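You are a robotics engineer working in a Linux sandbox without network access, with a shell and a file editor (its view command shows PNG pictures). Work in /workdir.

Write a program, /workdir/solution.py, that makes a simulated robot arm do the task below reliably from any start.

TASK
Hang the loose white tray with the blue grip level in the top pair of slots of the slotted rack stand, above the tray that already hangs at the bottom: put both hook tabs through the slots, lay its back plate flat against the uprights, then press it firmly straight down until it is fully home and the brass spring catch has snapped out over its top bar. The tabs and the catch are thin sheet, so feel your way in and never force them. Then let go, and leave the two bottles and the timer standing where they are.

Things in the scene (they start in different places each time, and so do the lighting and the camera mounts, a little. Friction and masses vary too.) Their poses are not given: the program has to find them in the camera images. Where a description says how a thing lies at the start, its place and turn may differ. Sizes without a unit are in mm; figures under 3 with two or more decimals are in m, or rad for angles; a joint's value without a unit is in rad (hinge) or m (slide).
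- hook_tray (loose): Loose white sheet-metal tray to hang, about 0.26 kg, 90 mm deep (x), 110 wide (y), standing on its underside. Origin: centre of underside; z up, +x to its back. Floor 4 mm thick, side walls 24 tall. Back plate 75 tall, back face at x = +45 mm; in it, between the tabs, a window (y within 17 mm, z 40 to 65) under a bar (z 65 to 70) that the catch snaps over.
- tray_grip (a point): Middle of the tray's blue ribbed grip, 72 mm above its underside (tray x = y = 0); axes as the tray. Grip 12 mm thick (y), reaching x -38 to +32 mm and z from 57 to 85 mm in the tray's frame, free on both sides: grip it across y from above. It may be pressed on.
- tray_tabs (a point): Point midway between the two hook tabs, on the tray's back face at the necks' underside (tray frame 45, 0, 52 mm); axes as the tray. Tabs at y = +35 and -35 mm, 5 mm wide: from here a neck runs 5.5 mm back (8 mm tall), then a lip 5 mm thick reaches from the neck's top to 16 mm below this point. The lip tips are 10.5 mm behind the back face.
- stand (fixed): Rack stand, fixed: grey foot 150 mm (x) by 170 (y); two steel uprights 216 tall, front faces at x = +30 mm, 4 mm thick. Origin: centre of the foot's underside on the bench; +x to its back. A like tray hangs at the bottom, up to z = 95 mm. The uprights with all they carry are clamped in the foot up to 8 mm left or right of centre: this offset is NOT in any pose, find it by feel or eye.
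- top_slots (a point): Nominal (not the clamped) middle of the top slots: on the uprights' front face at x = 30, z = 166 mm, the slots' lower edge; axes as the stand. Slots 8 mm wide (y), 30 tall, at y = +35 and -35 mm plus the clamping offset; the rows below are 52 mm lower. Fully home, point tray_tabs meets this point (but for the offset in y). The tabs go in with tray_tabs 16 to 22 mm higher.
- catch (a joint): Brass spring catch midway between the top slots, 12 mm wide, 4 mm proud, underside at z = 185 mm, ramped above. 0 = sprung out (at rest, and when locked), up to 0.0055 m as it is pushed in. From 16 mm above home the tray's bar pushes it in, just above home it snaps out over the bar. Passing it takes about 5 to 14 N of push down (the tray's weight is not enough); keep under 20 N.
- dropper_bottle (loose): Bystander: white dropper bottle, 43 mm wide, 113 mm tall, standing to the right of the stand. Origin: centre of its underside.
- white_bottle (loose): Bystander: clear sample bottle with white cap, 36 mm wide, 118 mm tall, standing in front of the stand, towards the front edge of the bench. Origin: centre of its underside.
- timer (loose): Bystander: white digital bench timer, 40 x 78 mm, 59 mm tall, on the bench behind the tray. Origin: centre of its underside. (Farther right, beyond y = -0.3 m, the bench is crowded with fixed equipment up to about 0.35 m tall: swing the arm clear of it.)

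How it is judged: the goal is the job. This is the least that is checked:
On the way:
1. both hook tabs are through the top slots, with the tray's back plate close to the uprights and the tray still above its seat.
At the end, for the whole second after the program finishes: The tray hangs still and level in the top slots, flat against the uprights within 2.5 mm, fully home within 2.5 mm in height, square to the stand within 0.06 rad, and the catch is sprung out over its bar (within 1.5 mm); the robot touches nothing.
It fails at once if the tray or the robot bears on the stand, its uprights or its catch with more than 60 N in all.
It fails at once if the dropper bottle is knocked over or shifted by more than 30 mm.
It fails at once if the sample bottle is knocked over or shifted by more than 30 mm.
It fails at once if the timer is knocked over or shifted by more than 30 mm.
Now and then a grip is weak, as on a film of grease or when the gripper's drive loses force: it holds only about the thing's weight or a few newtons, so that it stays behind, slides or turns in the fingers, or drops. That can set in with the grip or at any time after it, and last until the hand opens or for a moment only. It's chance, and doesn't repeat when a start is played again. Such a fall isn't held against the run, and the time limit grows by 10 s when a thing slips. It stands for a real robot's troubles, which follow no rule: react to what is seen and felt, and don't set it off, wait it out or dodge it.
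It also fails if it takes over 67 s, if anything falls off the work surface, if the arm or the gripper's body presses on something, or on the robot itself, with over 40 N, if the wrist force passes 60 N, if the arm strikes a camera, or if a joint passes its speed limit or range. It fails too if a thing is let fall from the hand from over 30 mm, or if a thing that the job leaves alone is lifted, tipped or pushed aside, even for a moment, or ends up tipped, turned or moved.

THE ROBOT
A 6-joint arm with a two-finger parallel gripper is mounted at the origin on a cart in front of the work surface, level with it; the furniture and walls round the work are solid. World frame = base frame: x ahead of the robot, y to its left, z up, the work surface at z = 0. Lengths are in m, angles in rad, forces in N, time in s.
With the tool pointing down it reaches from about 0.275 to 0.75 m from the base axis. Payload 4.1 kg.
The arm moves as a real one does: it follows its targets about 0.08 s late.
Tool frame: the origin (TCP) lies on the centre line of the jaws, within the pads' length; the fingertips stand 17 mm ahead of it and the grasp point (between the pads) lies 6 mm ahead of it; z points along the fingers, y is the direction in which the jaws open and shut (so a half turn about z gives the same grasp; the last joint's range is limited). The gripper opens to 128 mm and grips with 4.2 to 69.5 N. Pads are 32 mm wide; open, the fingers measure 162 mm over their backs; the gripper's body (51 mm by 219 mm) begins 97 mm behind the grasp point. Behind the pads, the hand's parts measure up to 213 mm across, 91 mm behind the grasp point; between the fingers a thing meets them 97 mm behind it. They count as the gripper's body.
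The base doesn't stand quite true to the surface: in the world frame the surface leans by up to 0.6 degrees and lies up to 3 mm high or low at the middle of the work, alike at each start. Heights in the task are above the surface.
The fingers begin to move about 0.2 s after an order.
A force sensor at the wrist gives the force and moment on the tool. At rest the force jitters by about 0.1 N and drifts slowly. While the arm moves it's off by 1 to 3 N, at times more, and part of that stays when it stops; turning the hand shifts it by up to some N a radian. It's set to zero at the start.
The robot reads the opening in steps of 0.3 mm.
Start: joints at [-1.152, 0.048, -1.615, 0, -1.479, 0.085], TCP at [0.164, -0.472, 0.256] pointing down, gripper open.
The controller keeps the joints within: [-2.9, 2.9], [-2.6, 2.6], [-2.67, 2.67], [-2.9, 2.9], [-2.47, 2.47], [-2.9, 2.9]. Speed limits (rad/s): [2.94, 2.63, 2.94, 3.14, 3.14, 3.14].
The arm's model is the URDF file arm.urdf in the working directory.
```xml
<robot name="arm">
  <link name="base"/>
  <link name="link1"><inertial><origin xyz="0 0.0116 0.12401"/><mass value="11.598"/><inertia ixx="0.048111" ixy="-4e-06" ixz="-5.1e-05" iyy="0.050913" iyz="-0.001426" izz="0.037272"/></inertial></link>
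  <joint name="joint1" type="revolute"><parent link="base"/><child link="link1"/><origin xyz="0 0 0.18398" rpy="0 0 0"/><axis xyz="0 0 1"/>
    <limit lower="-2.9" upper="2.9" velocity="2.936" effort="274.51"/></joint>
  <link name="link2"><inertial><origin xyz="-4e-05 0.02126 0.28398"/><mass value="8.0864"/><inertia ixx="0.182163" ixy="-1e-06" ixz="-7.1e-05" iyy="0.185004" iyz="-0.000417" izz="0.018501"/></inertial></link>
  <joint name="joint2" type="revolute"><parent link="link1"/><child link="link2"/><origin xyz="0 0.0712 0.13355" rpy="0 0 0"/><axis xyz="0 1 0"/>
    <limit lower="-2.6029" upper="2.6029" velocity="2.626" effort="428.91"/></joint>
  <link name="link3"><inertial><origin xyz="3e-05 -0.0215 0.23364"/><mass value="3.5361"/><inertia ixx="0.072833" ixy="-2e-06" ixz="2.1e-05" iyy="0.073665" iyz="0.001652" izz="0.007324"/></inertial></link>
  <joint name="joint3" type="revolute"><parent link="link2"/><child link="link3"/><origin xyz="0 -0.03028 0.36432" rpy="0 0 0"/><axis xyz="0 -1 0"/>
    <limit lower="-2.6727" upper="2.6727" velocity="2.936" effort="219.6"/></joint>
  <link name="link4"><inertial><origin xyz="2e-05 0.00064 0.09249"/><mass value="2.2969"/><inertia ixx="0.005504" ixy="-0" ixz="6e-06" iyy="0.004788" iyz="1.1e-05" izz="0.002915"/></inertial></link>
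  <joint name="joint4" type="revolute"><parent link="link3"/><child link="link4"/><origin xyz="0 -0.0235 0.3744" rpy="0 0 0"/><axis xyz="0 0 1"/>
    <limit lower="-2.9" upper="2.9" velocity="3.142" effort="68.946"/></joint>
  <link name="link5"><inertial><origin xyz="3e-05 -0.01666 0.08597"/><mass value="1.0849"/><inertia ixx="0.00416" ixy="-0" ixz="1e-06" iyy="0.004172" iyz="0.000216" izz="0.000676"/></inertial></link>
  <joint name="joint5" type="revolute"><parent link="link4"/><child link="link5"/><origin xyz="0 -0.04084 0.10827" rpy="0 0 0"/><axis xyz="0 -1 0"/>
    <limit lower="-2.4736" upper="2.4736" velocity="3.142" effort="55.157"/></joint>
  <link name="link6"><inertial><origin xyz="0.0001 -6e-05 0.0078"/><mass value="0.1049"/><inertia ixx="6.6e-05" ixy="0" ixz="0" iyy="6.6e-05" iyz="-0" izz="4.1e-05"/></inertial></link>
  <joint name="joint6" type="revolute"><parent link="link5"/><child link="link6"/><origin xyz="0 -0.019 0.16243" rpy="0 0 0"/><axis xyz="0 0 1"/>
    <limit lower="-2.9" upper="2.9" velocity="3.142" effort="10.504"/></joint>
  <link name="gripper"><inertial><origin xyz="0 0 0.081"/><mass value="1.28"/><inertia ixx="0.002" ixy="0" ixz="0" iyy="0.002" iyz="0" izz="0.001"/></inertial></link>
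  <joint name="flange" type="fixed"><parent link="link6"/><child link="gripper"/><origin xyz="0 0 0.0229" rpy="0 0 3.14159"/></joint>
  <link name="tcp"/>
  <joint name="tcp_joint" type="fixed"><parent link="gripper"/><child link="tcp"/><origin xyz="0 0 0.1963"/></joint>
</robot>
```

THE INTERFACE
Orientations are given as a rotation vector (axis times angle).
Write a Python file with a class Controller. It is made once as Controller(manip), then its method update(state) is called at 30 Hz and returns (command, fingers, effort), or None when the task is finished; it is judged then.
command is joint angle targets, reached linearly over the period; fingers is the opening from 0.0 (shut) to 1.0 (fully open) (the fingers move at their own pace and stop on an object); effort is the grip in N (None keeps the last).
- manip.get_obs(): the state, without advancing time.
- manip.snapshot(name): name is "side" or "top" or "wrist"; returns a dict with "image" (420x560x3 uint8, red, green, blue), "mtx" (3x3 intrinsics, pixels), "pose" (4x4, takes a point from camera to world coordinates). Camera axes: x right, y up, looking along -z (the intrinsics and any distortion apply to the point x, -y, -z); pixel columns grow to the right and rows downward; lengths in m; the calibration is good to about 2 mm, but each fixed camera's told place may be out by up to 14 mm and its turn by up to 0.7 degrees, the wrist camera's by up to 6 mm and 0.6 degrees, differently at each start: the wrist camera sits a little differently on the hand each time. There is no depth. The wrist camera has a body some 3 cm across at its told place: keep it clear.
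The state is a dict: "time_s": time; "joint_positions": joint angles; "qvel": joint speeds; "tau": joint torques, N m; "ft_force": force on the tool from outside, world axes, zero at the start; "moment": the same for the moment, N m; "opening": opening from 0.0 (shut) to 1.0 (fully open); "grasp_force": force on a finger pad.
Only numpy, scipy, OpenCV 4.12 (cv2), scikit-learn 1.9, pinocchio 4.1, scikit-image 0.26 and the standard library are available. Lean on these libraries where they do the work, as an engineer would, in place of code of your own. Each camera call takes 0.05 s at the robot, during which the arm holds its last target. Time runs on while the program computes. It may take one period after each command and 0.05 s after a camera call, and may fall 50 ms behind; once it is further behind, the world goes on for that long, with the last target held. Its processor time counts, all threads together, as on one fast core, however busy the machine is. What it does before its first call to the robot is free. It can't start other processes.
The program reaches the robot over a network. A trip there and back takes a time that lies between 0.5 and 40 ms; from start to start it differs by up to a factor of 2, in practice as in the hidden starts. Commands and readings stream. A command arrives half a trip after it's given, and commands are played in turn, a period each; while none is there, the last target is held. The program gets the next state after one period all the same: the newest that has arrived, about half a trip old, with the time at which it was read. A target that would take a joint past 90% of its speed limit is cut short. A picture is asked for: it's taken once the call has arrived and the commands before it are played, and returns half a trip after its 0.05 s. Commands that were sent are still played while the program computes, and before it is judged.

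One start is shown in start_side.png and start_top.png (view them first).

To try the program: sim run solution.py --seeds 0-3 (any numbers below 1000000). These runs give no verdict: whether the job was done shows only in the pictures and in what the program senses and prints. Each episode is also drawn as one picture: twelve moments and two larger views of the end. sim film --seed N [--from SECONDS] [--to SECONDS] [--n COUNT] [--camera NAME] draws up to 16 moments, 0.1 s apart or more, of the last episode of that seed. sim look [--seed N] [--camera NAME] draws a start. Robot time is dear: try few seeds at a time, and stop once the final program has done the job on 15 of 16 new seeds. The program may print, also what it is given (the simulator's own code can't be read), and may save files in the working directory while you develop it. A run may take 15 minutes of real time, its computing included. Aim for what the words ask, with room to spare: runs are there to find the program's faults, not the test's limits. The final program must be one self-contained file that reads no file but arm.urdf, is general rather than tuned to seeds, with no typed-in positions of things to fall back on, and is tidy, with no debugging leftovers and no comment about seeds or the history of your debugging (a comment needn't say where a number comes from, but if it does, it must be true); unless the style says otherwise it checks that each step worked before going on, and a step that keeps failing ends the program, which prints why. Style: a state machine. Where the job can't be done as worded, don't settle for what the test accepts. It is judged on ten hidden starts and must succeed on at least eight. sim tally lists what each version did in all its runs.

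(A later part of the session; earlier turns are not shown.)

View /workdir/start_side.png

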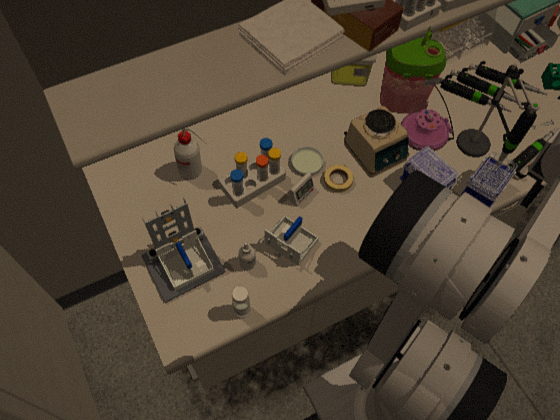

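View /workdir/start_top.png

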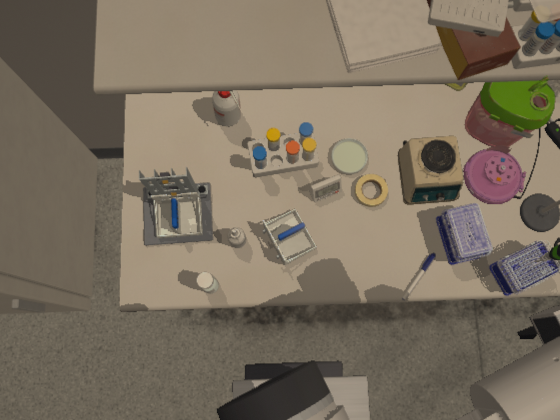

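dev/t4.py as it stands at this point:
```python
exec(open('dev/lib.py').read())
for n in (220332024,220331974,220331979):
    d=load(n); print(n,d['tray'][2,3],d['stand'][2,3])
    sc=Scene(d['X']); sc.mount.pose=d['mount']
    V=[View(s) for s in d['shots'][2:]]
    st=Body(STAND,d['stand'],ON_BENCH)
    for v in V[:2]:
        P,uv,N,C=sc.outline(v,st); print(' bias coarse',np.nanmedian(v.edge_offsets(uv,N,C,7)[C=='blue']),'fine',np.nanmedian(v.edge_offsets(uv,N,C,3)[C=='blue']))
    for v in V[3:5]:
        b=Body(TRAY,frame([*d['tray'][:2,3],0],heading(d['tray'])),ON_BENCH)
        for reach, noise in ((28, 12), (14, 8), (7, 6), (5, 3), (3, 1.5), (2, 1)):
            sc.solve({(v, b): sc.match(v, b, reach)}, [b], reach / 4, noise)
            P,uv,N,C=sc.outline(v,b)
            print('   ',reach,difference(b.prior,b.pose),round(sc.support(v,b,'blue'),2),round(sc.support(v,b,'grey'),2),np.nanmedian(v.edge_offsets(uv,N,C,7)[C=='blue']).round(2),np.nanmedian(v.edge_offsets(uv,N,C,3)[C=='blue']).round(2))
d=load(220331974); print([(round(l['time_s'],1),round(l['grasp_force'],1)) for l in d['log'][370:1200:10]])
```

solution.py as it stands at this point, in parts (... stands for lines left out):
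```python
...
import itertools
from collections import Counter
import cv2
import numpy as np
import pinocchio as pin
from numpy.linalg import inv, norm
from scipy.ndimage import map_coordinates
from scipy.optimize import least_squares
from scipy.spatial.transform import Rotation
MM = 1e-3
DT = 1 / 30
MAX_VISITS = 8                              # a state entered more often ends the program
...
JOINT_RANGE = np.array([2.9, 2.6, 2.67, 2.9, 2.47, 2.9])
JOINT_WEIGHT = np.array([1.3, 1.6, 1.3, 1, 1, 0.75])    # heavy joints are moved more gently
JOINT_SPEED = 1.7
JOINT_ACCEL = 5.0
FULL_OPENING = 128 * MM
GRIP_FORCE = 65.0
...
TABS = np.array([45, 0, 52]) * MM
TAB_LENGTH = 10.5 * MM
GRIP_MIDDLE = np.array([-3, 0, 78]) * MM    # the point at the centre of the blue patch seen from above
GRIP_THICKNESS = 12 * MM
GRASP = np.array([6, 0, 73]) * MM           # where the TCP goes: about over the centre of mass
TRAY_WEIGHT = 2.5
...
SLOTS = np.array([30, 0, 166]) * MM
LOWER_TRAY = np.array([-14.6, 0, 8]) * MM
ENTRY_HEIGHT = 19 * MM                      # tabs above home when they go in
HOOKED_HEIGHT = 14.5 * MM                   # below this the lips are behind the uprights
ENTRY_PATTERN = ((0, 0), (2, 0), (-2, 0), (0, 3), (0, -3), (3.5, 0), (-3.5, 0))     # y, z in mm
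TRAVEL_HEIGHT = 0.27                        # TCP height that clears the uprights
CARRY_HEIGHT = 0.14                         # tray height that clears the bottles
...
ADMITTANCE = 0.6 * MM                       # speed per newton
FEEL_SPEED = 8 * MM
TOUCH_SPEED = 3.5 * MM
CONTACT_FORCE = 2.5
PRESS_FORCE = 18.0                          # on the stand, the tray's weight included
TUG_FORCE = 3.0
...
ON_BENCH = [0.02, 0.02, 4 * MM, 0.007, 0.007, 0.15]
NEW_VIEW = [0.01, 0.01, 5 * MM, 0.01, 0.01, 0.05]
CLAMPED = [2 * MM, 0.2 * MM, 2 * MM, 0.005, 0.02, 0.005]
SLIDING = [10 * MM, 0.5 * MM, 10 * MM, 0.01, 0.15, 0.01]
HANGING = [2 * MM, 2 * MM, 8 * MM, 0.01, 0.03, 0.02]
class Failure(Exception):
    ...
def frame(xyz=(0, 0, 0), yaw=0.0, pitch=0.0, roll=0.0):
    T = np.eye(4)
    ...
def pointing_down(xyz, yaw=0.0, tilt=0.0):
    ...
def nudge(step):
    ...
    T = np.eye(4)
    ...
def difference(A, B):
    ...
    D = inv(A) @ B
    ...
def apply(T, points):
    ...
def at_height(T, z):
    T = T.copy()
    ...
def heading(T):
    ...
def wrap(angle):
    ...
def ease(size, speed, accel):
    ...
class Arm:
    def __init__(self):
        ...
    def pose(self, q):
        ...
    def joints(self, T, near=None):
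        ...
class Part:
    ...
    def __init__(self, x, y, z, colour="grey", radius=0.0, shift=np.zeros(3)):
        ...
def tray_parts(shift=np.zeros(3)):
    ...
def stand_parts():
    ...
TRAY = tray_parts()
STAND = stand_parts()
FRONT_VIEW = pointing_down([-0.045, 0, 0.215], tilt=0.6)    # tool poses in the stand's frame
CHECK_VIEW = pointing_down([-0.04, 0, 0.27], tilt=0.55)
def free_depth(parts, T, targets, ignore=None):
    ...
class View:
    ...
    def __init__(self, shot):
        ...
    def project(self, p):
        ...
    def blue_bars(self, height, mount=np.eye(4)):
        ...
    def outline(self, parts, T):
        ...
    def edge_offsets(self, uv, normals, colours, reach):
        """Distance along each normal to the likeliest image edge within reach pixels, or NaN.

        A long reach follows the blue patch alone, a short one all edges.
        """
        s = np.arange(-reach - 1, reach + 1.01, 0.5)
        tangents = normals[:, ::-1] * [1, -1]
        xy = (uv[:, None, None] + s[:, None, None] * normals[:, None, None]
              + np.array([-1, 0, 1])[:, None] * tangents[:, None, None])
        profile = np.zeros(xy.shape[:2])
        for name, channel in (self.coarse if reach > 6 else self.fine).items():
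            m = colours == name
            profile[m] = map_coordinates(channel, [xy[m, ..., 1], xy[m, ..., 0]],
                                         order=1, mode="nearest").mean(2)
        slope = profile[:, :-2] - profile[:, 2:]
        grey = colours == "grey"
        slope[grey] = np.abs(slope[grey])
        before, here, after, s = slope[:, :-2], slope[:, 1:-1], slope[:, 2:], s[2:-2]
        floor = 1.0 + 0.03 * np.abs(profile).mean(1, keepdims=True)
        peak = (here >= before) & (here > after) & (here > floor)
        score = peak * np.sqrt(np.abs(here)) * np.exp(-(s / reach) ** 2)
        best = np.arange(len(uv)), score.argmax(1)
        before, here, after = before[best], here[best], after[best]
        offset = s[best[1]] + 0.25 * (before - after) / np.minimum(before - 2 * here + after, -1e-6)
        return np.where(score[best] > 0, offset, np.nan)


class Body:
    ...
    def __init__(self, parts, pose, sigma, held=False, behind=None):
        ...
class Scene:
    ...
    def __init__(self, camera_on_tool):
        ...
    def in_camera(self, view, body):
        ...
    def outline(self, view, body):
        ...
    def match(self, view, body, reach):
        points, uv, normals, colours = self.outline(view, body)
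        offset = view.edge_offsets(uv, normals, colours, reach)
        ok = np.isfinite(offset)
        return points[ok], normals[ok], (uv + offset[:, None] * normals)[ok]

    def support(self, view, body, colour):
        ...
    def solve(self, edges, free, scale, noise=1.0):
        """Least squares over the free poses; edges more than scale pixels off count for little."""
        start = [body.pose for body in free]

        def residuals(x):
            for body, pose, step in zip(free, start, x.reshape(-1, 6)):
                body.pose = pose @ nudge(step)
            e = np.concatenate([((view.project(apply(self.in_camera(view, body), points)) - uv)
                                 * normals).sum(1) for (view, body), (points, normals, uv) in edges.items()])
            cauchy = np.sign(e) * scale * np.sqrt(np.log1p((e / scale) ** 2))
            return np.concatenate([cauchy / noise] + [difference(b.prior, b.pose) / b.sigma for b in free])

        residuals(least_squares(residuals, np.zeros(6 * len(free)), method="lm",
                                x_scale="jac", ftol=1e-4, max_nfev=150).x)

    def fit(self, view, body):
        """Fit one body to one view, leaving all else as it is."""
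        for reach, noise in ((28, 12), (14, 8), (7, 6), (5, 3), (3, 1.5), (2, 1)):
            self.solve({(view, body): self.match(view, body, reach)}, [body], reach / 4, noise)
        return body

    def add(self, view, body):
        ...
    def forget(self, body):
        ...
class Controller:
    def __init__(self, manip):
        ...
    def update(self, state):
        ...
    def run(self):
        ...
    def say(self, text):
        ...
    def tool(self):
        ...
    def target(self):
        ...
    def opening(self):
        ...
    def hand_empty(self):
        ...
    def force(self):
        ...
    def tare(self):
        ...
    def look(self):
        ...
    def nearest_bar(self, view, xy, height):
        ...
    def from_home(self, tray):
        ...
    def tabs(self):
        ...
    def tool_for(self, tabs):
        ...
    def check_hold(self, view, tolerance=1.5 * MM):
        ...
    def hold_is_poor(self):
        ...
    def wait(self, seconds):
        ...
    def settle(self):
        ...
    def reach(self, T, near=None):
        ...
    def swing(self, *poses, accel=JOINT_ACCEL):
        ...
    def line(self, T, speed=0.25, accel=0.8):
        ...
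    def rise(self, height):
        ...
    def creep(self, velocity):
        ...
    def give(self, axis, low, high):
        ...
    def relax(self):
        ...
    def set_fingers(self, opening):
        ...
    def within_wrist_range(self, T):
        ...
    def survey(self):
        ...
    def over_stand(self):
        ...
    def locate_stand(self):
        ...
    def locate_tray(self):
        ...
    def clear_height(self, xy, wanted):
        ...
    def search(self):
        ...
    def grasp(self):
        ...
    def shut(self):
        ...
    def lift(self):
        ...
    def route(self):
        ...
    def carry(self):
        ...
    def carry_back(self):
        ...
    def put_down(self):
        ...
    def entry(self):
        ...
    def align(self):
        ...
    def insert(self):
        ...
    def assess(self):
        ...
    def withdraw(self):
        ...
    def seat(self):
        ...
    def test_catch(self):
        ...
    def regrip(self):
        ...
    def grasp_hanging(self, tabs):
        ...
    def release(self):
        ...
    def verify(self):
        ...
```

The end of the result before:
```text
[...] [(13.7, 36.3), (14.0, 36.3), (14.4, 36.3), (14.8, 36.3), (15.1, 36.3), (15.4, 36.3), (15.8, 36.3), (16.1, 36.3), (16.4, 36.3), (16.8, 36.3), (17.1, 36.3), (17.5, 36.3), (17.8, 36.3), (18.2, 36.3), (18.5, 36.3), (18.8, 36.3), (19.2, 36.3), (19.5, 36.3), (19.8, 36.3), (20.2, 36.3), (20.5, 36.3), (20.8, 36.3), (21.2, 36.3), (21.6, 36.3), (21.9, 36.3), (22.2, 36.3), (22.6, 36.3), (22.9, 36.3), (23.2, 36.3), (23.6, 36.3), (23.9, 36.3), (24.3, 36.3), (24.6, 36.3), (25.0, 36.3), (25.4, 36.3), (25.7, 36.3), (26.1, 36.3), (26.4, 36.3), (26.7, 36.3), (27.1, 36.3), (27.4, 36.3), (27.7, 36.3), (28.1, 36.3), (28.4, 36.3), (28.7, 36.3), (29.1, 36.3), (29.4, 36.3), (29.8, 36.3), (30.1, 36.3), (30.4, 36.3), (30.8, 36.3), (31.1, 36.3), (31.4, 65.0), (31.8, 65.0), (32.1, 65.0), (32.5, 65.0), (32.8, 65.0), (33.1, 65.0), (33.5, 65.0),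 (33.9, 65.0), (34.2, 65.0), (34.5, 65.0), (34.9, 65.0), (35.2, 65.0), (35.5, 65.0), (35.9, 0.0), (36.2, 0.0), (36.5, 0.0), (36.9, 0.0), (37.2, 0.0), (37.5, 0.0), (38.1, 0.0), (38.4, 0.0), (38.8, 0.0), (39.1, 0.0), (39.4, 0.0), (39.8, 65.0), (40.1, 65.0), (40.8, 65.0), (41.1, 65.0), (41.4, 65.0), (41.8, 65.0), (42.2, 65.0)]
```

```bash
cd /workdir; python - <<'E'
s=open('solution.py').read()
s=s.replace("score = peak * np.sqrt(np.abs(here)) * np.exp(-(s / reach) ** 2)","""strength = np.sqrt(np.minimum(np.abs(here), np.where(grey[:, None], 3 * floor, np.inf)))
        score = peak * strength * np.exp(-(s / reach) ** 2)""")
s=s.replace("""        return points[ok], normals[ok], (uv + offset[:, None] * normals)[ok]
""","""        return points[ok], normals[ok], (uv + offset[:, None] * normals)[ok], colours[ok] == "grey"
""")
s=s.replace('''        """Least squares over the free poses; edges more than scale pixels off count for little."""
        start = [body.pose for body in free]
''','''        """Least squares over the free poses. Edges far more than scale pixels off count for little.

        Grey edges are easily mistaken for shadows or for each other, so they are trusted less.
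        """
        start = [body.pose for body in free]
        grey = np.concatenate([found[3] for found in edges.values()])
        scale, noise = np.where(grey, scale, 2.5 * scale), np.where(grey, 1.3 * noise, 0.8 * noise)
''')
s=s.replace("""            e = np.concatenate([((view.project(apply(self.in_camera(view, body), points)) - uv)
                                 * normals).sum(1) for (view, body), (points, normals, uv) in edges.items()])""","""            e = np.concatenate([((view.project(apply(self.in_camera(view, body), points)) - uv) * normals).sum(1)
                                for (view, body), (points, normals, uv, _) in edges.items()])""")
s=s.replace("((28, 12), (14, 8), (7, 6), (5, 3), (3, 1.5), (2, 1))","((28, 12), (14, 8), (7, 5), (4, 2), (3, 1), (2, 1))")
open('solution.py','w').write(s)
E
cat > dev/replay.py <<'E'
exec(open('dev/lib.py').read())
def replay(n,pic=False):
    d=load(n); sc=Scene(d['X']); arm=Arm(); sh=d['shots'][2:]
    V=[View(s) for s in sh]; mid=LOWER_TRAY+GRIP_MIDDLE
    near=lambda v,xy,z:min(v.blue_bars(z,sc.mount.pose),key=lambda b:norm(b[0]-xy))
    bar=near(V[0],d['stand'][:2,3],mid[2]); st=Body(STAND,frame([*bar[0],mid[2]],bar[1])@frame(-mid),ON_BENCH)
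    for v in V[:3]: sc.add(v,st)
    bar=near(V[3],apply(V[3].told,np.array([0,0,-.28]))[:2],.078)
    G=[sc.fit(V[3],Body(TRAY,frame([*bar[0],.078],bar[1]+t)@frame(-GRIP_MIDDLE),ON_BENCH)) for t in (0,np.pi)]
    s=[sc.support(V[3],g,'grey') for g in G]; tr=G[np.argmax(s)]
    sc.add(V[3],tr); sc.add(V[4],tr)
    h=Body(TRAY,inv(pointing_down(GRASP)),[.004,.0002,.01,.005,.02,.005],True); sc.add(V[5],h)
    print(n,'scores',np.round(s,2),'mount',difference(np.eye(4),sc.mount.pose),'z tray/stand',(np.array([tr.pose[2,3],st.pose[2,3]])/MM).round(1),'lean',st.pose[:2,2],tr.pose[:2,2])
    I=[draw(sc,V[3],tr,w=200),draw(sc,V[4],tr,w=200)]
    for i in range(5,min(len(V)-1,10)):
        b=sc.fit(V[i],Body(TRAY,h.pose,SLIDING,True,st)); T=V[i].told@inv(d['X'])
        print('   %.1f'%sh[i]['t'],((apply(inv(st.pose)@T@h.pose,TABS)-SLOTS)/MM).round(1),((apply(inv(st.pose)@T@b.pose,TABS)-SLOTS)/MM).round(1),difference(h.pose,b.pose)[4].round(3),[round(sc.support(V[i],b,c),2) for c in ('blue','grey')])
        if i==8: I.append(draw(sc,V[i],b,w=200))
    if V[-1].told[2,2]<.99 and abs(V[-1].told[2,2]-V[5].told[2,2])>.005:
        b=sc.fit(V[-1],Body(TRAY,st.pose@frame(SLOTS-TABS),HANGING,False,st)); print('   verify',((apply(inv(st.pose)@b.pose,TABS)-SLOTS)/MM).round(1),difference(st.pose,b.pose)[3:])
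    return I
if __name__=='__main__':
    I=[]
    for n in sys.argv[1:]: I+=replay(n)
    grid(I[:9],3)
E
OMP_NUM_THREADS=1 python dev/replay.py 220332024 220331974 220331979 220038676
```

View /tmp/a.png

```text
220332024 scores [0.43 0.87] mount [-0.002   0.0004 -0.0043  0.0033 -0.0004 -0.0113] z tray/stand [ 0.9 -3. ] lean [-0.0038 -0.0027] [-0.003  -0.0047]
   13.9 [  -9.5 -320.9 -103.3] [  -9.1 -321.3 -105.4] -0.003 [0.96, 0.77]
   15.4 [ -11.3 -320.9   30.7] [ -10.8 -321.1   29. ] -0.006 [0.92, 0.74]
   19.8 [-15.   -0.5  23.5] [-15.2  -0.8  23.9] -0.005 [1.0, 0.68]
   20.6 [-12.7  -0.1  22.4] [-12.8  -0.5  22.9] -0.004 [0.96, 0.68]
   21.5 [-15.2   2.1  22.9] [-15.4   1.9  23.6] -0.005 [1.0, 0.68]
220331974 scores [0.6  0.32] mount [-0.0007  0.0012 -0.0022 -0.0007 -0.0009 -0.0081] z tray/stand [ 1.5 -0.9] lean [0.0022 0.0006] [-0.0128  0.0054]
   13.1 [ -79.5 -381.7  -99.9] [ -79.6 -381.7 -100.2] -0.0 [1.0, 0.8]
   14.7 [ -82.3 -381.1   25.5] [ -82.3 -381.1   25.5] 0.0 [1.0, 0.78]
   17.3 [-15.1  -0.   20.6] [-15.1  -0.   20.8] -0.002 [1.0, 0.77]
   21.3 [ 3.6  0.  19.9] [ 0.6 -0.1 20.6] -0.035 [1.0, 0.7]
   24.2 [-12.8  -0.3  20.4] [-16.   -0.4  20.5] -0.031 [1.0, 0.68]
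   verify [-2.   0.2 -0.5] [-0.0032 -0.031  -0.0028]
220331979 scores [0.42 0.95] mount [-0.0024  0.0044 -0.0007 -0.004  -0.0048 -0.0129] z tray/stand [ 1.3 -0.6] lean [-0.0005 -0.0037] [-0.0097 -0.0027]
   13.1 [ -41.5 -257.9  -99.8] [ -41.3 -257.9  -99.9] 0.008 [1.0, 0.69]
   14.7 [ -43.8 -258.3   26.3] [ -43.7 -258.2   26.3] -0.001 [1.0, 0.71]
   18.4 [-15.   -0.3  18.8] [-15.4  -0.3  17.9] 0.009 [1.0, 0.68]
   21.6 [ 0.2  0.1 19.4] [ 0.6  0.  20.3] -0.021 [1.0, 0.76]
   verify [-1.5  1.  -3. ] [ 0.0232 -0.0256  0.0037]
220038676 scores [0.95 0.61] mount [ 0.0035  0.003  -0.0003 -0.002  -0.0007 -0.01  ] z tray/stand [ 1.3 -1.8] lean [0.0015 0.003 ] [-0.0096  0.0089]
   13.0 [-109.4 -405.7  -97.7] [-109.4 -405.6  -98. ] -0.005 [1.0, 0.83]
   16.6 [-16.2   2.3  20.4] [-16.2   2.3  20.4] -0.002 [1.0, 0.82]
   23.8 [-0.2  2.  19.5] [ 0.1  1.7 20. ] -0.021 [1.0, 0.74]
   29.8 [-0.   1.9  0.6] [0.5 1.5 1.7] -0.028 [1.0, 0.71]
   33.1 [ 0.7  3.  -0. ] [-0.8  1.6  2.5] -0.034 [1.0, 0.52]
```

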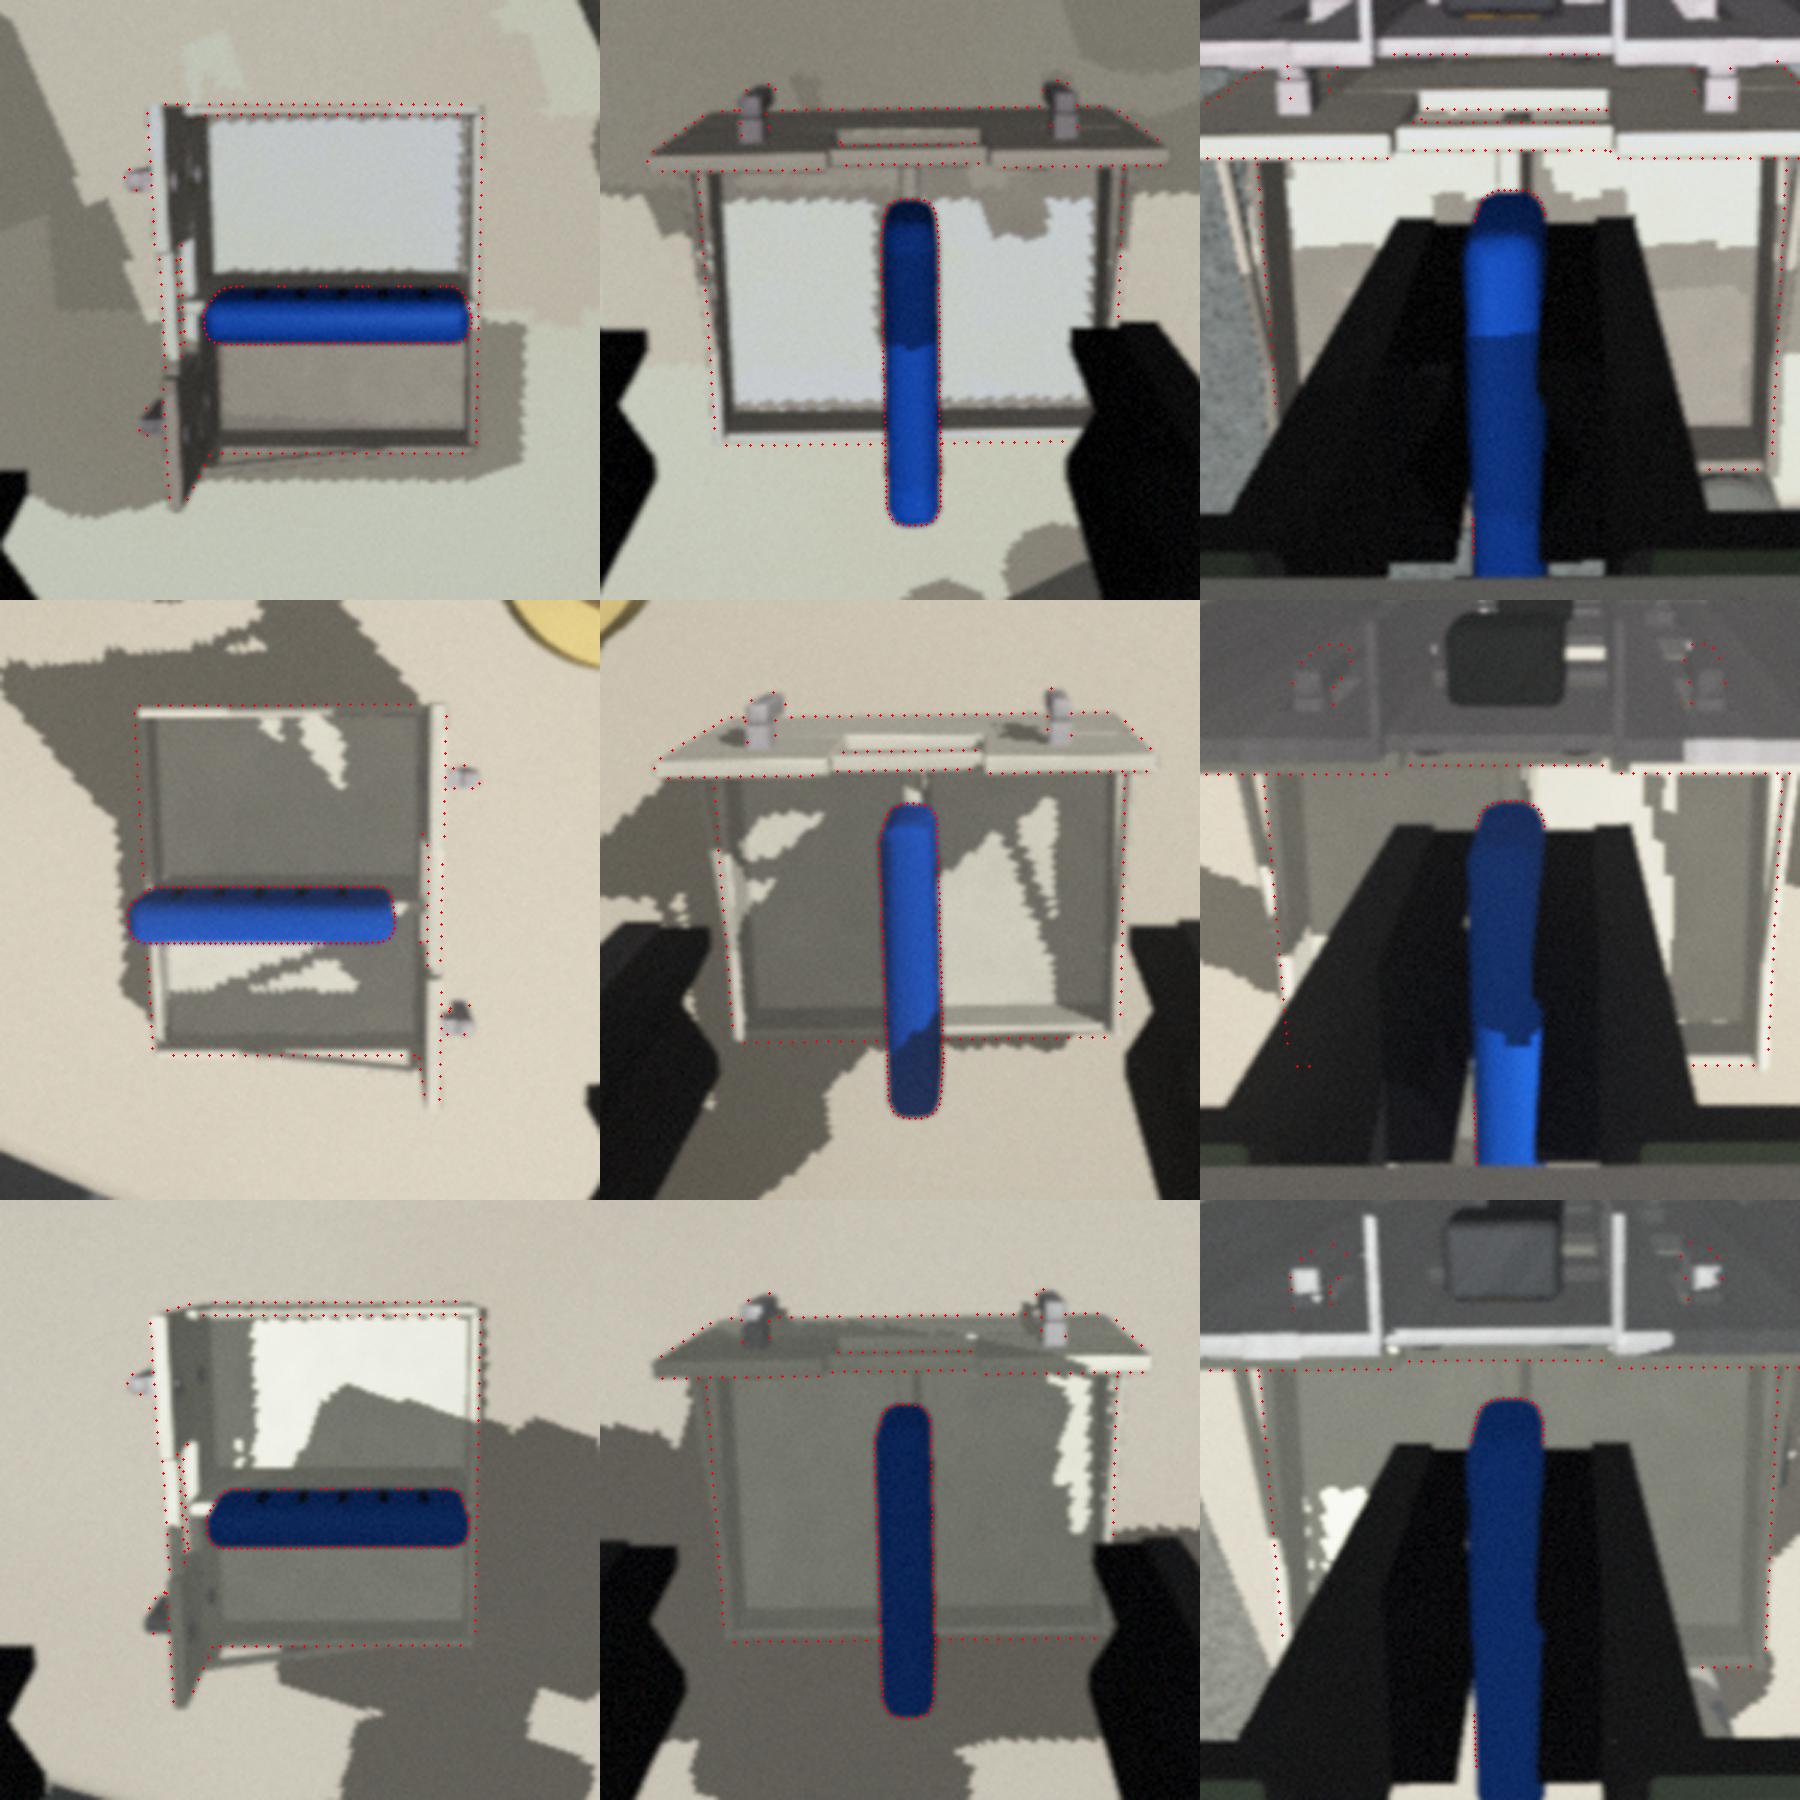

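```bash
cd /workdir; cat > dev/t5.py <<'E'
exec(open('dev/lib.py').read())
D=dict(gx0=-38,gx1=32,gy=6,gz0=57,gz1=85.5,lx0=-52.6,lx1=17.4,ly=6,lz0=65,lz1=93.5,ldx=-14.6,ldz=8,cx=26,cz0=185.4,cz1=194,cy=6,dz0=81.4,dz1=90,uout=52,top=216,s0=31,s1=39,sz1=196,pl=41.5,ty=55,fx=-45,wt=3,wh=24,ph=75,f=1,k1=0)
RAD=float(sys.argv[1]); fixed=sys.argv[2].split(',')
def tp(d,low=False):
    dx,dz=(d['ldx'],d['ldz']) if low else (0,0)
    def part(x, y, z, *a): return Part(np.add(x, dx), y, np.add(z, dz), *a)
    ty,pl,fx=d['ty'],d['pl'],d['fx']; k='l' if low else 'g'
    parts = [Part((d[k+'x0'], d[k+'x1']), (-d[k+'y'], d[k+'y']), (d[k+'z0'], d[k+'z1']), "blue", RAD),
             part((fx, 45), (-ty, ty), (0, 4)),part((fx, fx+d['wt']), (-ty, ty), (4, d['wh'])),
             part((pl, 45), (-17, 17), (4, 40)),part((pl, 45), (-17, 17), (65, 70))]
    for s in (-1, 1):
        parts += [part((pl, 45), (17 * s, ty * s), (4, d['ph'])),part((fx, pl), ((ty-d['wt']) * s, ty * s), (4, d['wh'])),
                  part((45, 50.5), (32.5 * s, 37.5 * s), (52, 60)),part((50.5, 55.5), (32.5 * s, 37.5 * s), (36, 60))]
    return parts
def sp(d):
    parts = tp(d,True); a,b=17,d['uout']; top=d['top']
    parts += [Part((d['cx'], 32), (-d['cy'], d['cy']), (d['cz0'], d['cz1']), "brass"),
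              Part((d['cx'], 32), (-d['cy'], d['cy']), (d['dz0'], d['dz1']), "brass"),
              Part((32, 35), (-a, a), (8, 214),None),Part((35, 56), (-10, 10), (70, 200),None),Part((-75, 75), (-77, 77), (0, 8), None)]
    for s in (-1, 1):
        parts += [Part((30, 34), (a * s, d['s0'] * s), (8, top)),Part((30, 34), (d['s1'] * s, b * s), (8, top)),
                  Part((34, 54), ((b-2) * s, b * s), (8, top),None),Part((34, 54), (a * s, (a+2) * s), (8, top),None)]
        parts += [Part((30, 34), (d['s0'] * s, d['s1'] * s), z) for z in ((d['sz1']-104, 114), (d['sz1']-52, 166), (d['sz1'], top))]
    return parts
def project(self,p):
    x=-p[:,0]/p[:,2]; y=p[:,1]/p[:,2]; s=D['f']*(1+D['k1']*(x*x+y*y))
    return np.c_[self.K[0,2]+self.K[0,0]*x*s,self.K[1,2]+self.K[1,1]*y*s]
View.project=project
sets=[]
for n in sys.argv[3:]:
    d=load(n); sc=Scene(d['X']); V=[View(s) for s in d['shots'][2:]]; mid=LOWER_TRAY+GRIP_MIDDLE
    near=lambda v,xy,z:min(v.blue_bars(z,sc.mount.pose),key=lambda b:norm(b[0]-xy))
    bar=near(V[0],d['stand'][:2,3],mid[2]); st=Body(STAND,frame([*bar[0],mid[2]],bar[1])@frame(-mid),ON_BENCH)
    for v in V[:3]: sc.add(v,st)
    bar=near(V[3],apply(V[3].told,np.array([0,0,-.28]))[:2],.078)
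    G=[sc.fit(V[3],Body(TRAY,frame([*bar[0],.078],bar[1]+t)@frame(-GRIP_MIDDLE),ON_BENCH)) for t in (0,np.pi)]
    tr=G[np.argmax([sc.support(V[3],g,'grey') for g in G])]; sc.add(V[3],tr); sc.add(V[4],tr)
    L=[l for l in d['log'] if l['fingers']==0][0]; T=Arm().pose(L['joint_positions'])
    hp=inv(T)@tr.pose; g=inv(pointing_down(GRASP)); off=difference(g,hp); hp=g@nudge(off*[1,0,1,0,0,0])
    h=Body(TRAY,hp,CLAMPED,True); sc.add(V[5],h); print(n,'pregrasp off',off,'held-pre',difference(hp,h.pose))
    sets.append((sc,[sc.mount,st,tr,h]))
keys=[k for k in D if k not in fixed]; D0=dict(D); sg={k:2 for k in D}; sg.update(f=.02,k1=.05)
from scipy.sparse import lil_matrix
for it in range(4):
    M={'t':tp(D),'s':sp(D)}; obs=[]
    for sc,B in sets:
        B[1].parts=M['s']; B[2].parts=B[3].parts=M['t']; o=[]
        for v,b in sc.edges:
            P,N,uv,g=sc.match(v,b,2.5); BB=np.array([p.box for p in b.parts])
            ins=np.maximum(BB[None,:,:,0]-P[:,None],P[:,None]-BB[None,:,:,1]).max(2); ins[:,[p.colour is None for p in b.parts]]=1
            ins[np.ix_(g,[p.colour!='grey' for p in b.parts])]=1; ins[np.ix_(~g,[p.colour=='grey' for p in b.parts])]=1
            I=ins.argmin(1); o.append((v,b,'s' if b is B[1] else 't',I,(P-BB[I][...,0])/np.diff(BB[I])[...,0],N,uv,g))
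        obs.append(o)
    base=[[b.pose for b in B] for _,B in sets]; Db=dict(D); nk=len(keys); cache={}
    def res(x):
        for i,k in enumerate(keys): D[k]=Db[k]+x[i]
        key=x[:nk].tobytes()
        if key not in cache: cache[key]={n:np.array([p.box for p in b]) for n,b in (('t',tp(D)),('s',sp(D)))}
        BB=cache[key]; r=[[(D[k]-D0[k])/sg[k] for k in keys]]
        for j,(sc,B) in enumerate(sets):
            for i,b in enumerate(B): b.pose=base[j][i]@nudge(x[nk+24*j+6*i:][:6]); r.append(difference(b.prior,b.pose)/b.sigma)
            for v,b,n,I,w,N,uv,g in obs[j]:
                e=((v.project(apply(sc.in_camera(v,b),BB[n][I][...,0]+w*np.diff(BB[n][I])[...,0]))-uv)*N).sum(1); s=np.where(g,.5,1)
                r.append(np.sign(e)*s*np.sqrt(np.log1p((e/s)**2))/np.where(g,.8,.6))
        return np.concatenate(r)
    sol=least_squares(res,np.zeros(nk+24*len(sets)),method='lm',x_scale='jac',ftol=1e-3); res(sol.x)
print(round(sol.cost,1),{k:round(float(D[k]),3 if k in('f','k1') else 1) for k in keys})
for sc,B in sets: print(difference(np.eye(4),B[0].pose),'z',B[1].pose[2,3].round(4),B[2].pose[2,3].round(4),B[1].pose[:2,2],B[2].pose[:2,2],difference(B[3].prior,B[3].pose))
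E
export OMP_NUM_THREADS=1; L="220332024 220331974 220331979 220038676"; python dev/t5.py 4.5 f,k1 $L >/tmp/o1 & python dev/t5.py 3.5 f,k1 $L >/tmp/o2 & python dev/t5.py 5.5 f,k1 $L >/tmp/o3 & python dev/t5.py 4.5 x $L >/tmp/o4; wait; cat /tmp/o1; tail -qn5 /tmp/o2 /tmp/o3 /tmp/o4
```

```text
220332024 pregrasp off [-0.0009  0.001   0.0089  0.0034  0.0036 -0.0004] held-pre [-0.0009  0.0002  0.0001 -0.0011  0.0095 -0.0043]
220331974 pregrasp off [-0.001  -0.0008  0.0013 -0.0009  0.0044 -0.0001] held-pre [ 0.0005  0.     -0.0007 -0.0052  0.0036 -0.0065]
220331979 pregrasp off [-0.0003  0.0003  0.0011 -0.0073  0.0062  0.0044] held-pre [-0.     -0.0001 -0.0007 -0.0019  0.0073 -0.0071]
220038676 pregrasp off [ 0.0051  0.0035  0.0006  0.0051 -0.0008  0.0003] held-pre [ 0.0002  0.0001  0.0001 -0.0025  0.002  -0.0061]
772.2 {'gx0': -38.0, 'gx1': 31.9, 'gy': 6.0, 'gz0': 56.2, 'gz1': 86.0, 'lx0': -52.5, 'lx1': 17.1, 'ly': 5.6, 'lz0': 67.6, 'lz1': 94.7, 'ldx': -14.9, 'ldz': 9.4, 'cx': 26.1, 'cz0': 186.2, 'cz1': 192.7, 'cy': 6.0, 'dz0': 80.4, 'dz1': 89.3, 'uout': 51.4, 'top': 215.5, 's0': 30.6, 's1': 38.9, 'sz1': 195.9, 'pl': 41.4, 'ty': 55.0, 'fx': -44.1, 'wt': 2.1, 'wh': 22.5, 'ph': 74.5}
[-0.0014  0.001  -0.0057  0.0022  0.0018 -0.0118] z -0.0009 -0.0009 [-0.0077 -0.0013] [-0.0038  0.0047] [-0.0003  0.0002 -0.001   0.0038  0.0037 -0.0064]
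[-0.0013  0.0012 -0.0038  0.0013 -0.0029 -0.0074] z 0.0008 -0.0009 [-0.0036  0.0061] [-0.0128  0.0068] [ 0.0006 -0.     -0.0014 -0.0059  0.0036 -0.0051]
[-0.0013  0.0054 -0.0023 -0.0064 -0.0003 -0.0145] z 0.0006 -0.0001 [-0.0025 -0.005 ] [-0.0055  0.006 ] [-0.0005 -0.0001 -0.0013  0.0009  0.0178 -0.0093]
[ 0.0019  0.003  -0.002   0.0002 -0.0067 -0.0089] z -0.0005 -0.0008 [-0.0056  0.0091] [-0.0045  0.0098] [ 0.0004  0.0003 -0.0015 -0.005  -0.0009 -0.0033]
797.8 {'gx0': -37.7, 'gx1': 31.6, 'gy': 5.9, 'gz0': 56.4, 'gz1': 85.5, 'lx0': -52.2, 'lx1': 16.8, 'ly': 5.5, 'lz0': 66.8, 'lz1': 94.2, 'ldx': -14.9, 'ldz': 9.5, 'cx': 26.1, 'cz0': 186.3, 'cz1': 192.7, 'cy': 6.0, 'dz0': 80.4, 'dz1': 89.2, 'uout': 51.4, 'top': 215.6, 's0': 30.6, 's1': 38.9, 'sz1': 195.9, 'pl': 41.4, 'ty': 55.0, 'fx': -44.1, 'wt': 2.1, 'wh': 22.3, 'ph': 74.5}
[-0.0014  0.0007 -0.0057  0.0034  0.0017 -0.0117] z -0.0011 -0.0009 [-0.0086 -0.0015] [-0.0031  0.0047] [-0.0008  0.0003 -0.0009  0.0046  0.0099 -0.0068]
[-0.0012  0.0014 -0.0037  0.0005 -0.0027 -0.0076] z 0.0008 -0.0005 [-0.0028  0.0057] [-0.0108  0.0066] [ 0.0006 -0.     -0.0013 -0.0061  0.0047 -0.0054]
[-0.0011  0.0047 -0.0025 -0.0041  0.0003 -0.0146] z 0.0005 -0.0002 [-0.0048 -0.0047] [-0.0062  0.0037] [-0.0006 -0.0001 -0.0015  0.0013  0.0157 -0.0097]
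[ 0.0019  0.003  -0.0019  0.0003 -0.0067 -0.0089] z -0.0006 -0.0008 [-0.0057  0.0091] [-0.0035  0.0097] [ 0.0004  0.0003 -0.0015 -0.0049 -0.0012 -0.0036]
801.2 {'gx0': -38.4, 'gx1': 32.3, 'gy': 6.1, 'gz0': 55.5, 'gz1': 86.6, 'lx0': -52.9, 'lx1': 17.5, 'ly': 5.6, 'lz0': 68.1, 'lz1': 95.3, 'ldx': -14.9, 'ldz': 9.5, 'cx': 26.1, 'cz0': 186.2, 'cz1': 192.7, 'cy': 6.0, 'dz0': 80.3, 'dz1': 89.3, 'uout': 51.4, 'top': 215.5, 's0': 30.6, 's1': 38.9, 'sz1': 195.9, 'pl': 41.4, 'ty': 55.0, 'fx': -44.1, 'wt': 2.1, 'wh': 22.5, 'ph': 74.5}
[-0.0016  0.0008 -0.0057  0.0031  0.001  -0.0116] z -0.001 -0.0011 [-0.0085 -0.0006] [-0.0034  0.0034] [-0.0007  0.0002 -0.0007  0.0047  0.0105 -0.0063]
[-0.0013  0.0011 -0.0038  0.0016 -0.0029 -0.0074] z 0.0008 -0.0009 [-0.0039  0.0061] [-0.0137  0.0064] [ 0.0006 -0.0001 -0.0013 -0.006   0.0038 -0.0046]
[-0.0014  0.0056 -0.0022 -0.0071 -0.0008 -0.0143] z 0.0007 0.0 [-0.0018 -0.0047] [-0.0047  0.0071] [-0.0005 -0.0001 -0.0011  0.0005  0.0185 -0.0087]
[ 0.0018  0.0029 -0.002   0.0008 -0.0069 -0.0088] z -0.0006 -0.0008 [-0.0062  0.0091] [-0.0053  0.01  ] [ 0.0004  0.0003 -0.0014 -0.0055 -0.0011 -0.0031]
748.2 {'gx0': -37.9, 'gx1': 31.9, 'gy': 6.0, 'gz0': 56.2, 'gz1': 86.2, 'lx0': -52.6, 'lx1': 16.9, 'ly': 5.5, 'lz0': 68.0, 'lz1': 95.5, 'ldx': -15.0, 'ldz': 9.7, 'cx': 25.9, 'cz0': 186.2, 'cz1': 192.5, 'cy': 6.0, 'dz0': 81.1, 'dz1': 89.3, 'uout': 51.6, 'top': 215.7, 's0': 30.7, 's1': 39.1, 'sz1': 195.7, 'pl': 41.4, 'ty': 55.0, 'fx': -44.0, 'wt': 2.3, 'wh': 22.1, 'ph': 74.6, 'f': 1.013, 'k1': -0.015}
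[-0.0014  0.0007 -0.0021  0.0029  0.0021 -0.0118] z -0.0015 -0.0005 [-0.0041 -0.0011] [-0.0048  0.0048] [-0.0006  0.0003  0.0006  0.0045  0.0113 -0.0066]
[-0.0011  0.0006 -0.0003  0.0029 -0.0022 -0.0076] z 0.0002 -0.0006 [-0.0011  0.0066] [-0.0127  0.007 ] [ 0.0007 -0.     -0.0002 -0.0059  0.0031 -0.0052]
[-0.0012  0.0046  0.0012 -0.0039 -0.0001 -0.0146] z 0.0001 0.0001 [-0.0011 -0.0048] [-0.0053  0.0056] [ 0.0001 -0.0001 -0.0004  0.0008  0.0088 -0.0097]
[ 0.002   0.0026  0.0018  0.0011 -0.0065 -0.0088] z -0.0009 -0.0004 [-0.0035  0.0104] [-0.0043  0.0091] [ 0.0005  0.0003 -0.0002 -0.0046 -0.0008 -0.0037]
```

```bash
cd /workdir; python - <<'E'
s=open('dev/t5.py').read()
s=s.replace("D=dict(gx0=-38,gx1=32,gy=6,gz0=57,gz1=85.5,lx0=-52.6,lx1=17.4,ly=6,lz0=65,lz1=93.5,ldx=-14.6,ldz=8,cx=26,cz0=185.4,cz1=194,cy=6,dz0=81.4,dz1=90,uout=52,top=216,s0=31,s1=39,sz1=196,pl=41.5,ty=55,fx=-45,wt=3,wh=24,ph=75,f=1,k1=0)",
"D=dict(gx0=-38,gx1=32,gy=6,gz0=56.5,gz1=86,lx0=-52.8,lx1=17,ly=5.7,lz0=67,lz1=95.5,ldx=-15,ldz=10,cx=26,cz0=185.5,cz1=193,cy=6,dz0=81.3,dz1=89.3,uout=51.7,top=216,s0=31,s1=39,sz1=196,pl=41.5,ty=55,fx=-45,wt=2.5,wh=24,ph=75,f=1,k1=0)")
s=s.replace("keys=[k for k in D if k not in fixed]","keys=[k for k in D if (k not in fixed if fixed[0]!='only' else k in fixed)]")
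s=s.replace("for it in range(4)","for it in range(6)")
open('dev/t5.py','w').write(s)
E
export OMP_NUM_THREADS=1; L="220332024 220331974 220331979 220038676"; for l in $L; do python dev/t5.py 4.5 only,f $l | tail -2 > /tmp/o$l & done; wait; for l in $L; do cat /tmp/o$l; done;  for l in $L; do python dev/t5.py 4.5 only,f,k1 $l | tail -2 > /tmp/o$l & done; wait; for l in $L; do cat /tmp/o$l; done; python dev/t5.py 4.5 ldx,ldz,top,sz1,ph,ty $L | tail -5
python - <<'E'
exec(open('dev/lib.py').read())
for n in (220332024,220331974,220331979,220038676):
    d=load(n); print(d['shots'][3]['mtx'].ravel(), d['X'][:3].ravel())
E
```

```text
231.5 {'f': 1.003}
[-0.0023  0.0002 -0.0041  0.0045 -0.0017 -0.0112] z -0.0021 -0.0005 [-0.0085  0.0014] [-0.0018 -0.0036] [-0.0008  0.0001 -0.0001 -0.      0.0086 -0.0047]
245.9 {'f': 1.011}
[-0.0002 -0.0003  0.0001  0.0059  0.0016 -0.0087] z -0.0008 -0.0002 [-0.0044  0.002 ] [-0.0165  0.0119] [ 0.0006  0.     -0.0008 -0.0041 -0.0023 -0.0073]
218.9 {'f': 1.005}
[-0.0019  0.0043 -0.     -0.0024 -0.0032 -0.0138] z -0.0004 -0.0002 [-0.0032 -0.0021] [-0.0079 -0.0039] [-0.     -0.0002 -0.0012 -0.0011  0.0066 -0.0085]
192.1 {'f': 1.0}
[ 0.0033  0.0026 -0.0014  0.0013 -0.0014 -0.0097] z -0.0017 -0.0006 [-0.0055  0.0041] [-0.0108  0.0135] [ 0.0003  0.0002 -0.0011 -0.002  -0.0016 -0.0055]
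227.2 {'f': 1.001, 'k1': -0.044}
[-0.0024  0.0008 -0.0059  0.0032 -0.0021 -0.0112] z -0.0024 -0.0013 [-0.0066  0.0024] [-0.0029 -0.0032] [-0.0008  0.0002 -0.0009  0.0004  0.0103 -0.0051]
243.3 {'f': 1.01, 'k1': -0.031}
[-0.0005  0.0001 -0.0011  0.0047  0.0004 -0.0084] z -0.001 -0.0007 [-0.0027  0.0033] [-0.0157  0.0107] [ 0.0006  0.     -0.0013 -0.005  -0.0007 -0.0069]
221.1 {'f': 1.006, 'k1': -0.024}
[-0.002   0.0046 -0.0006 -0.0029 -0.0036 -0.0137] z -0.0005 -0.0006 [-0.0022 -0.002 ] [-0.0078 -0.0038] [-0.0003 -0.0002 -0.0012 -0.0006  0.0137 -0.0086]
189.9 {'f': 0.999, 'k1': -0.017}
[ 0.0033  0.0029 -0.002   0.0005 -0.0014 -0.0097] z -0.0017 -0.0009 [-0.0046  0.0043] [-0.0108  0.0129] [ 0.0003  0.0002 -0.0013 -0.0016 -0.0007 -0.0059]
754.1 {'gx0': -37.9, 'gx1': 31.9, 'gy': 6.0, 'gz0': 56.3, 'gz1': 86.4, 'lx0': -52.6, 'lx1': 16.9, 'ly': 5.5, 'lz0': 68.8, 'lz1': 95.9, 'cx': 25.9, 'cz0': 186.5, 'cz1': 192.8, 'cy': 6.0, 'dz0': 81.4, 'dz1': 89.0, 'uout': 51.6, 's0': 30.7, 's1': 39.1, 'pl': 41.4, 'fx': -44.1, 'wt': 2.3, 'wh': 22.0, 'f': 1.014, 'k1': -0.015}
[-0.0014  0.0005 -0.0019  0.0036  0.002  -0.0118] z -0.0019 -0.0005 [-0.0045 -0.0009] [-0.0044  0.0046] [-0.0007  0.0003  0.0003  0.0048  0.0107 -0.0063]
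[-0.001   0.0006 -0.0001  0.0028 -0.0019 -0.0076] z -0.0002 -0.0006 [-0.0008  0.0064] [-0.0129  0.0064] [ 0.0007 -0.     -0.0003 -0.0053  0.0037 -0.0054]
[-0.0013  0.0044  0.0014 -0.0031 -0.0003 -0.0145] z -0.0003 -0.0 [-0.0018 -0.0045] [-0.005   0.0052] [ 0.0001 -0.0001 -0.0005  0.0005  0.0078 -0.0096]
[ 0.0019  0.0025  0.0018  0.0016 -0.0066 -0.0088] z -0.0013 -0.0006 [-0.0039  0.0104] [-0.0043  0.0093] [ 0.0004  0.0003 -0.0004 -0.0049 -0.0008 -0.0035]
[363.8016   0.     281.037    0.     363.8016 206.4687   0.       0.       1.    ] [-0.0012  0.9679  0.2514  0.0788  1.      0.0012  0.      0.0133 -0.0003  0.2514 -0.9679 -0.1764]
[363.8016   0.     281.037    0.     363.8016 206.4687   0.       0.       1.    ] [-0.0012  0.9679  0.2514  0.0788  1.      0.0012  0.      0.0133 -0.0003  0.2514 -0.9679 -0.1764]
[363.8016   0.     281.037    0.     363.8016 206.4687   0.       0.       1.    ] [-0.0012  0.9679  0.2514  0.0788  1.      0.0013  0.      0.0133 -0.0003  0.2514 -0.9679 -0.1764]
[363.8016   0.     281.037    0.     363.8016 206.4687   0.       0.       1.    ] [-0.0012  0.9679  0.2514  0.0788  1.      0.0012  0.      0.0133 -0.0003  0.2514 -0.9679 -0.1764]
```

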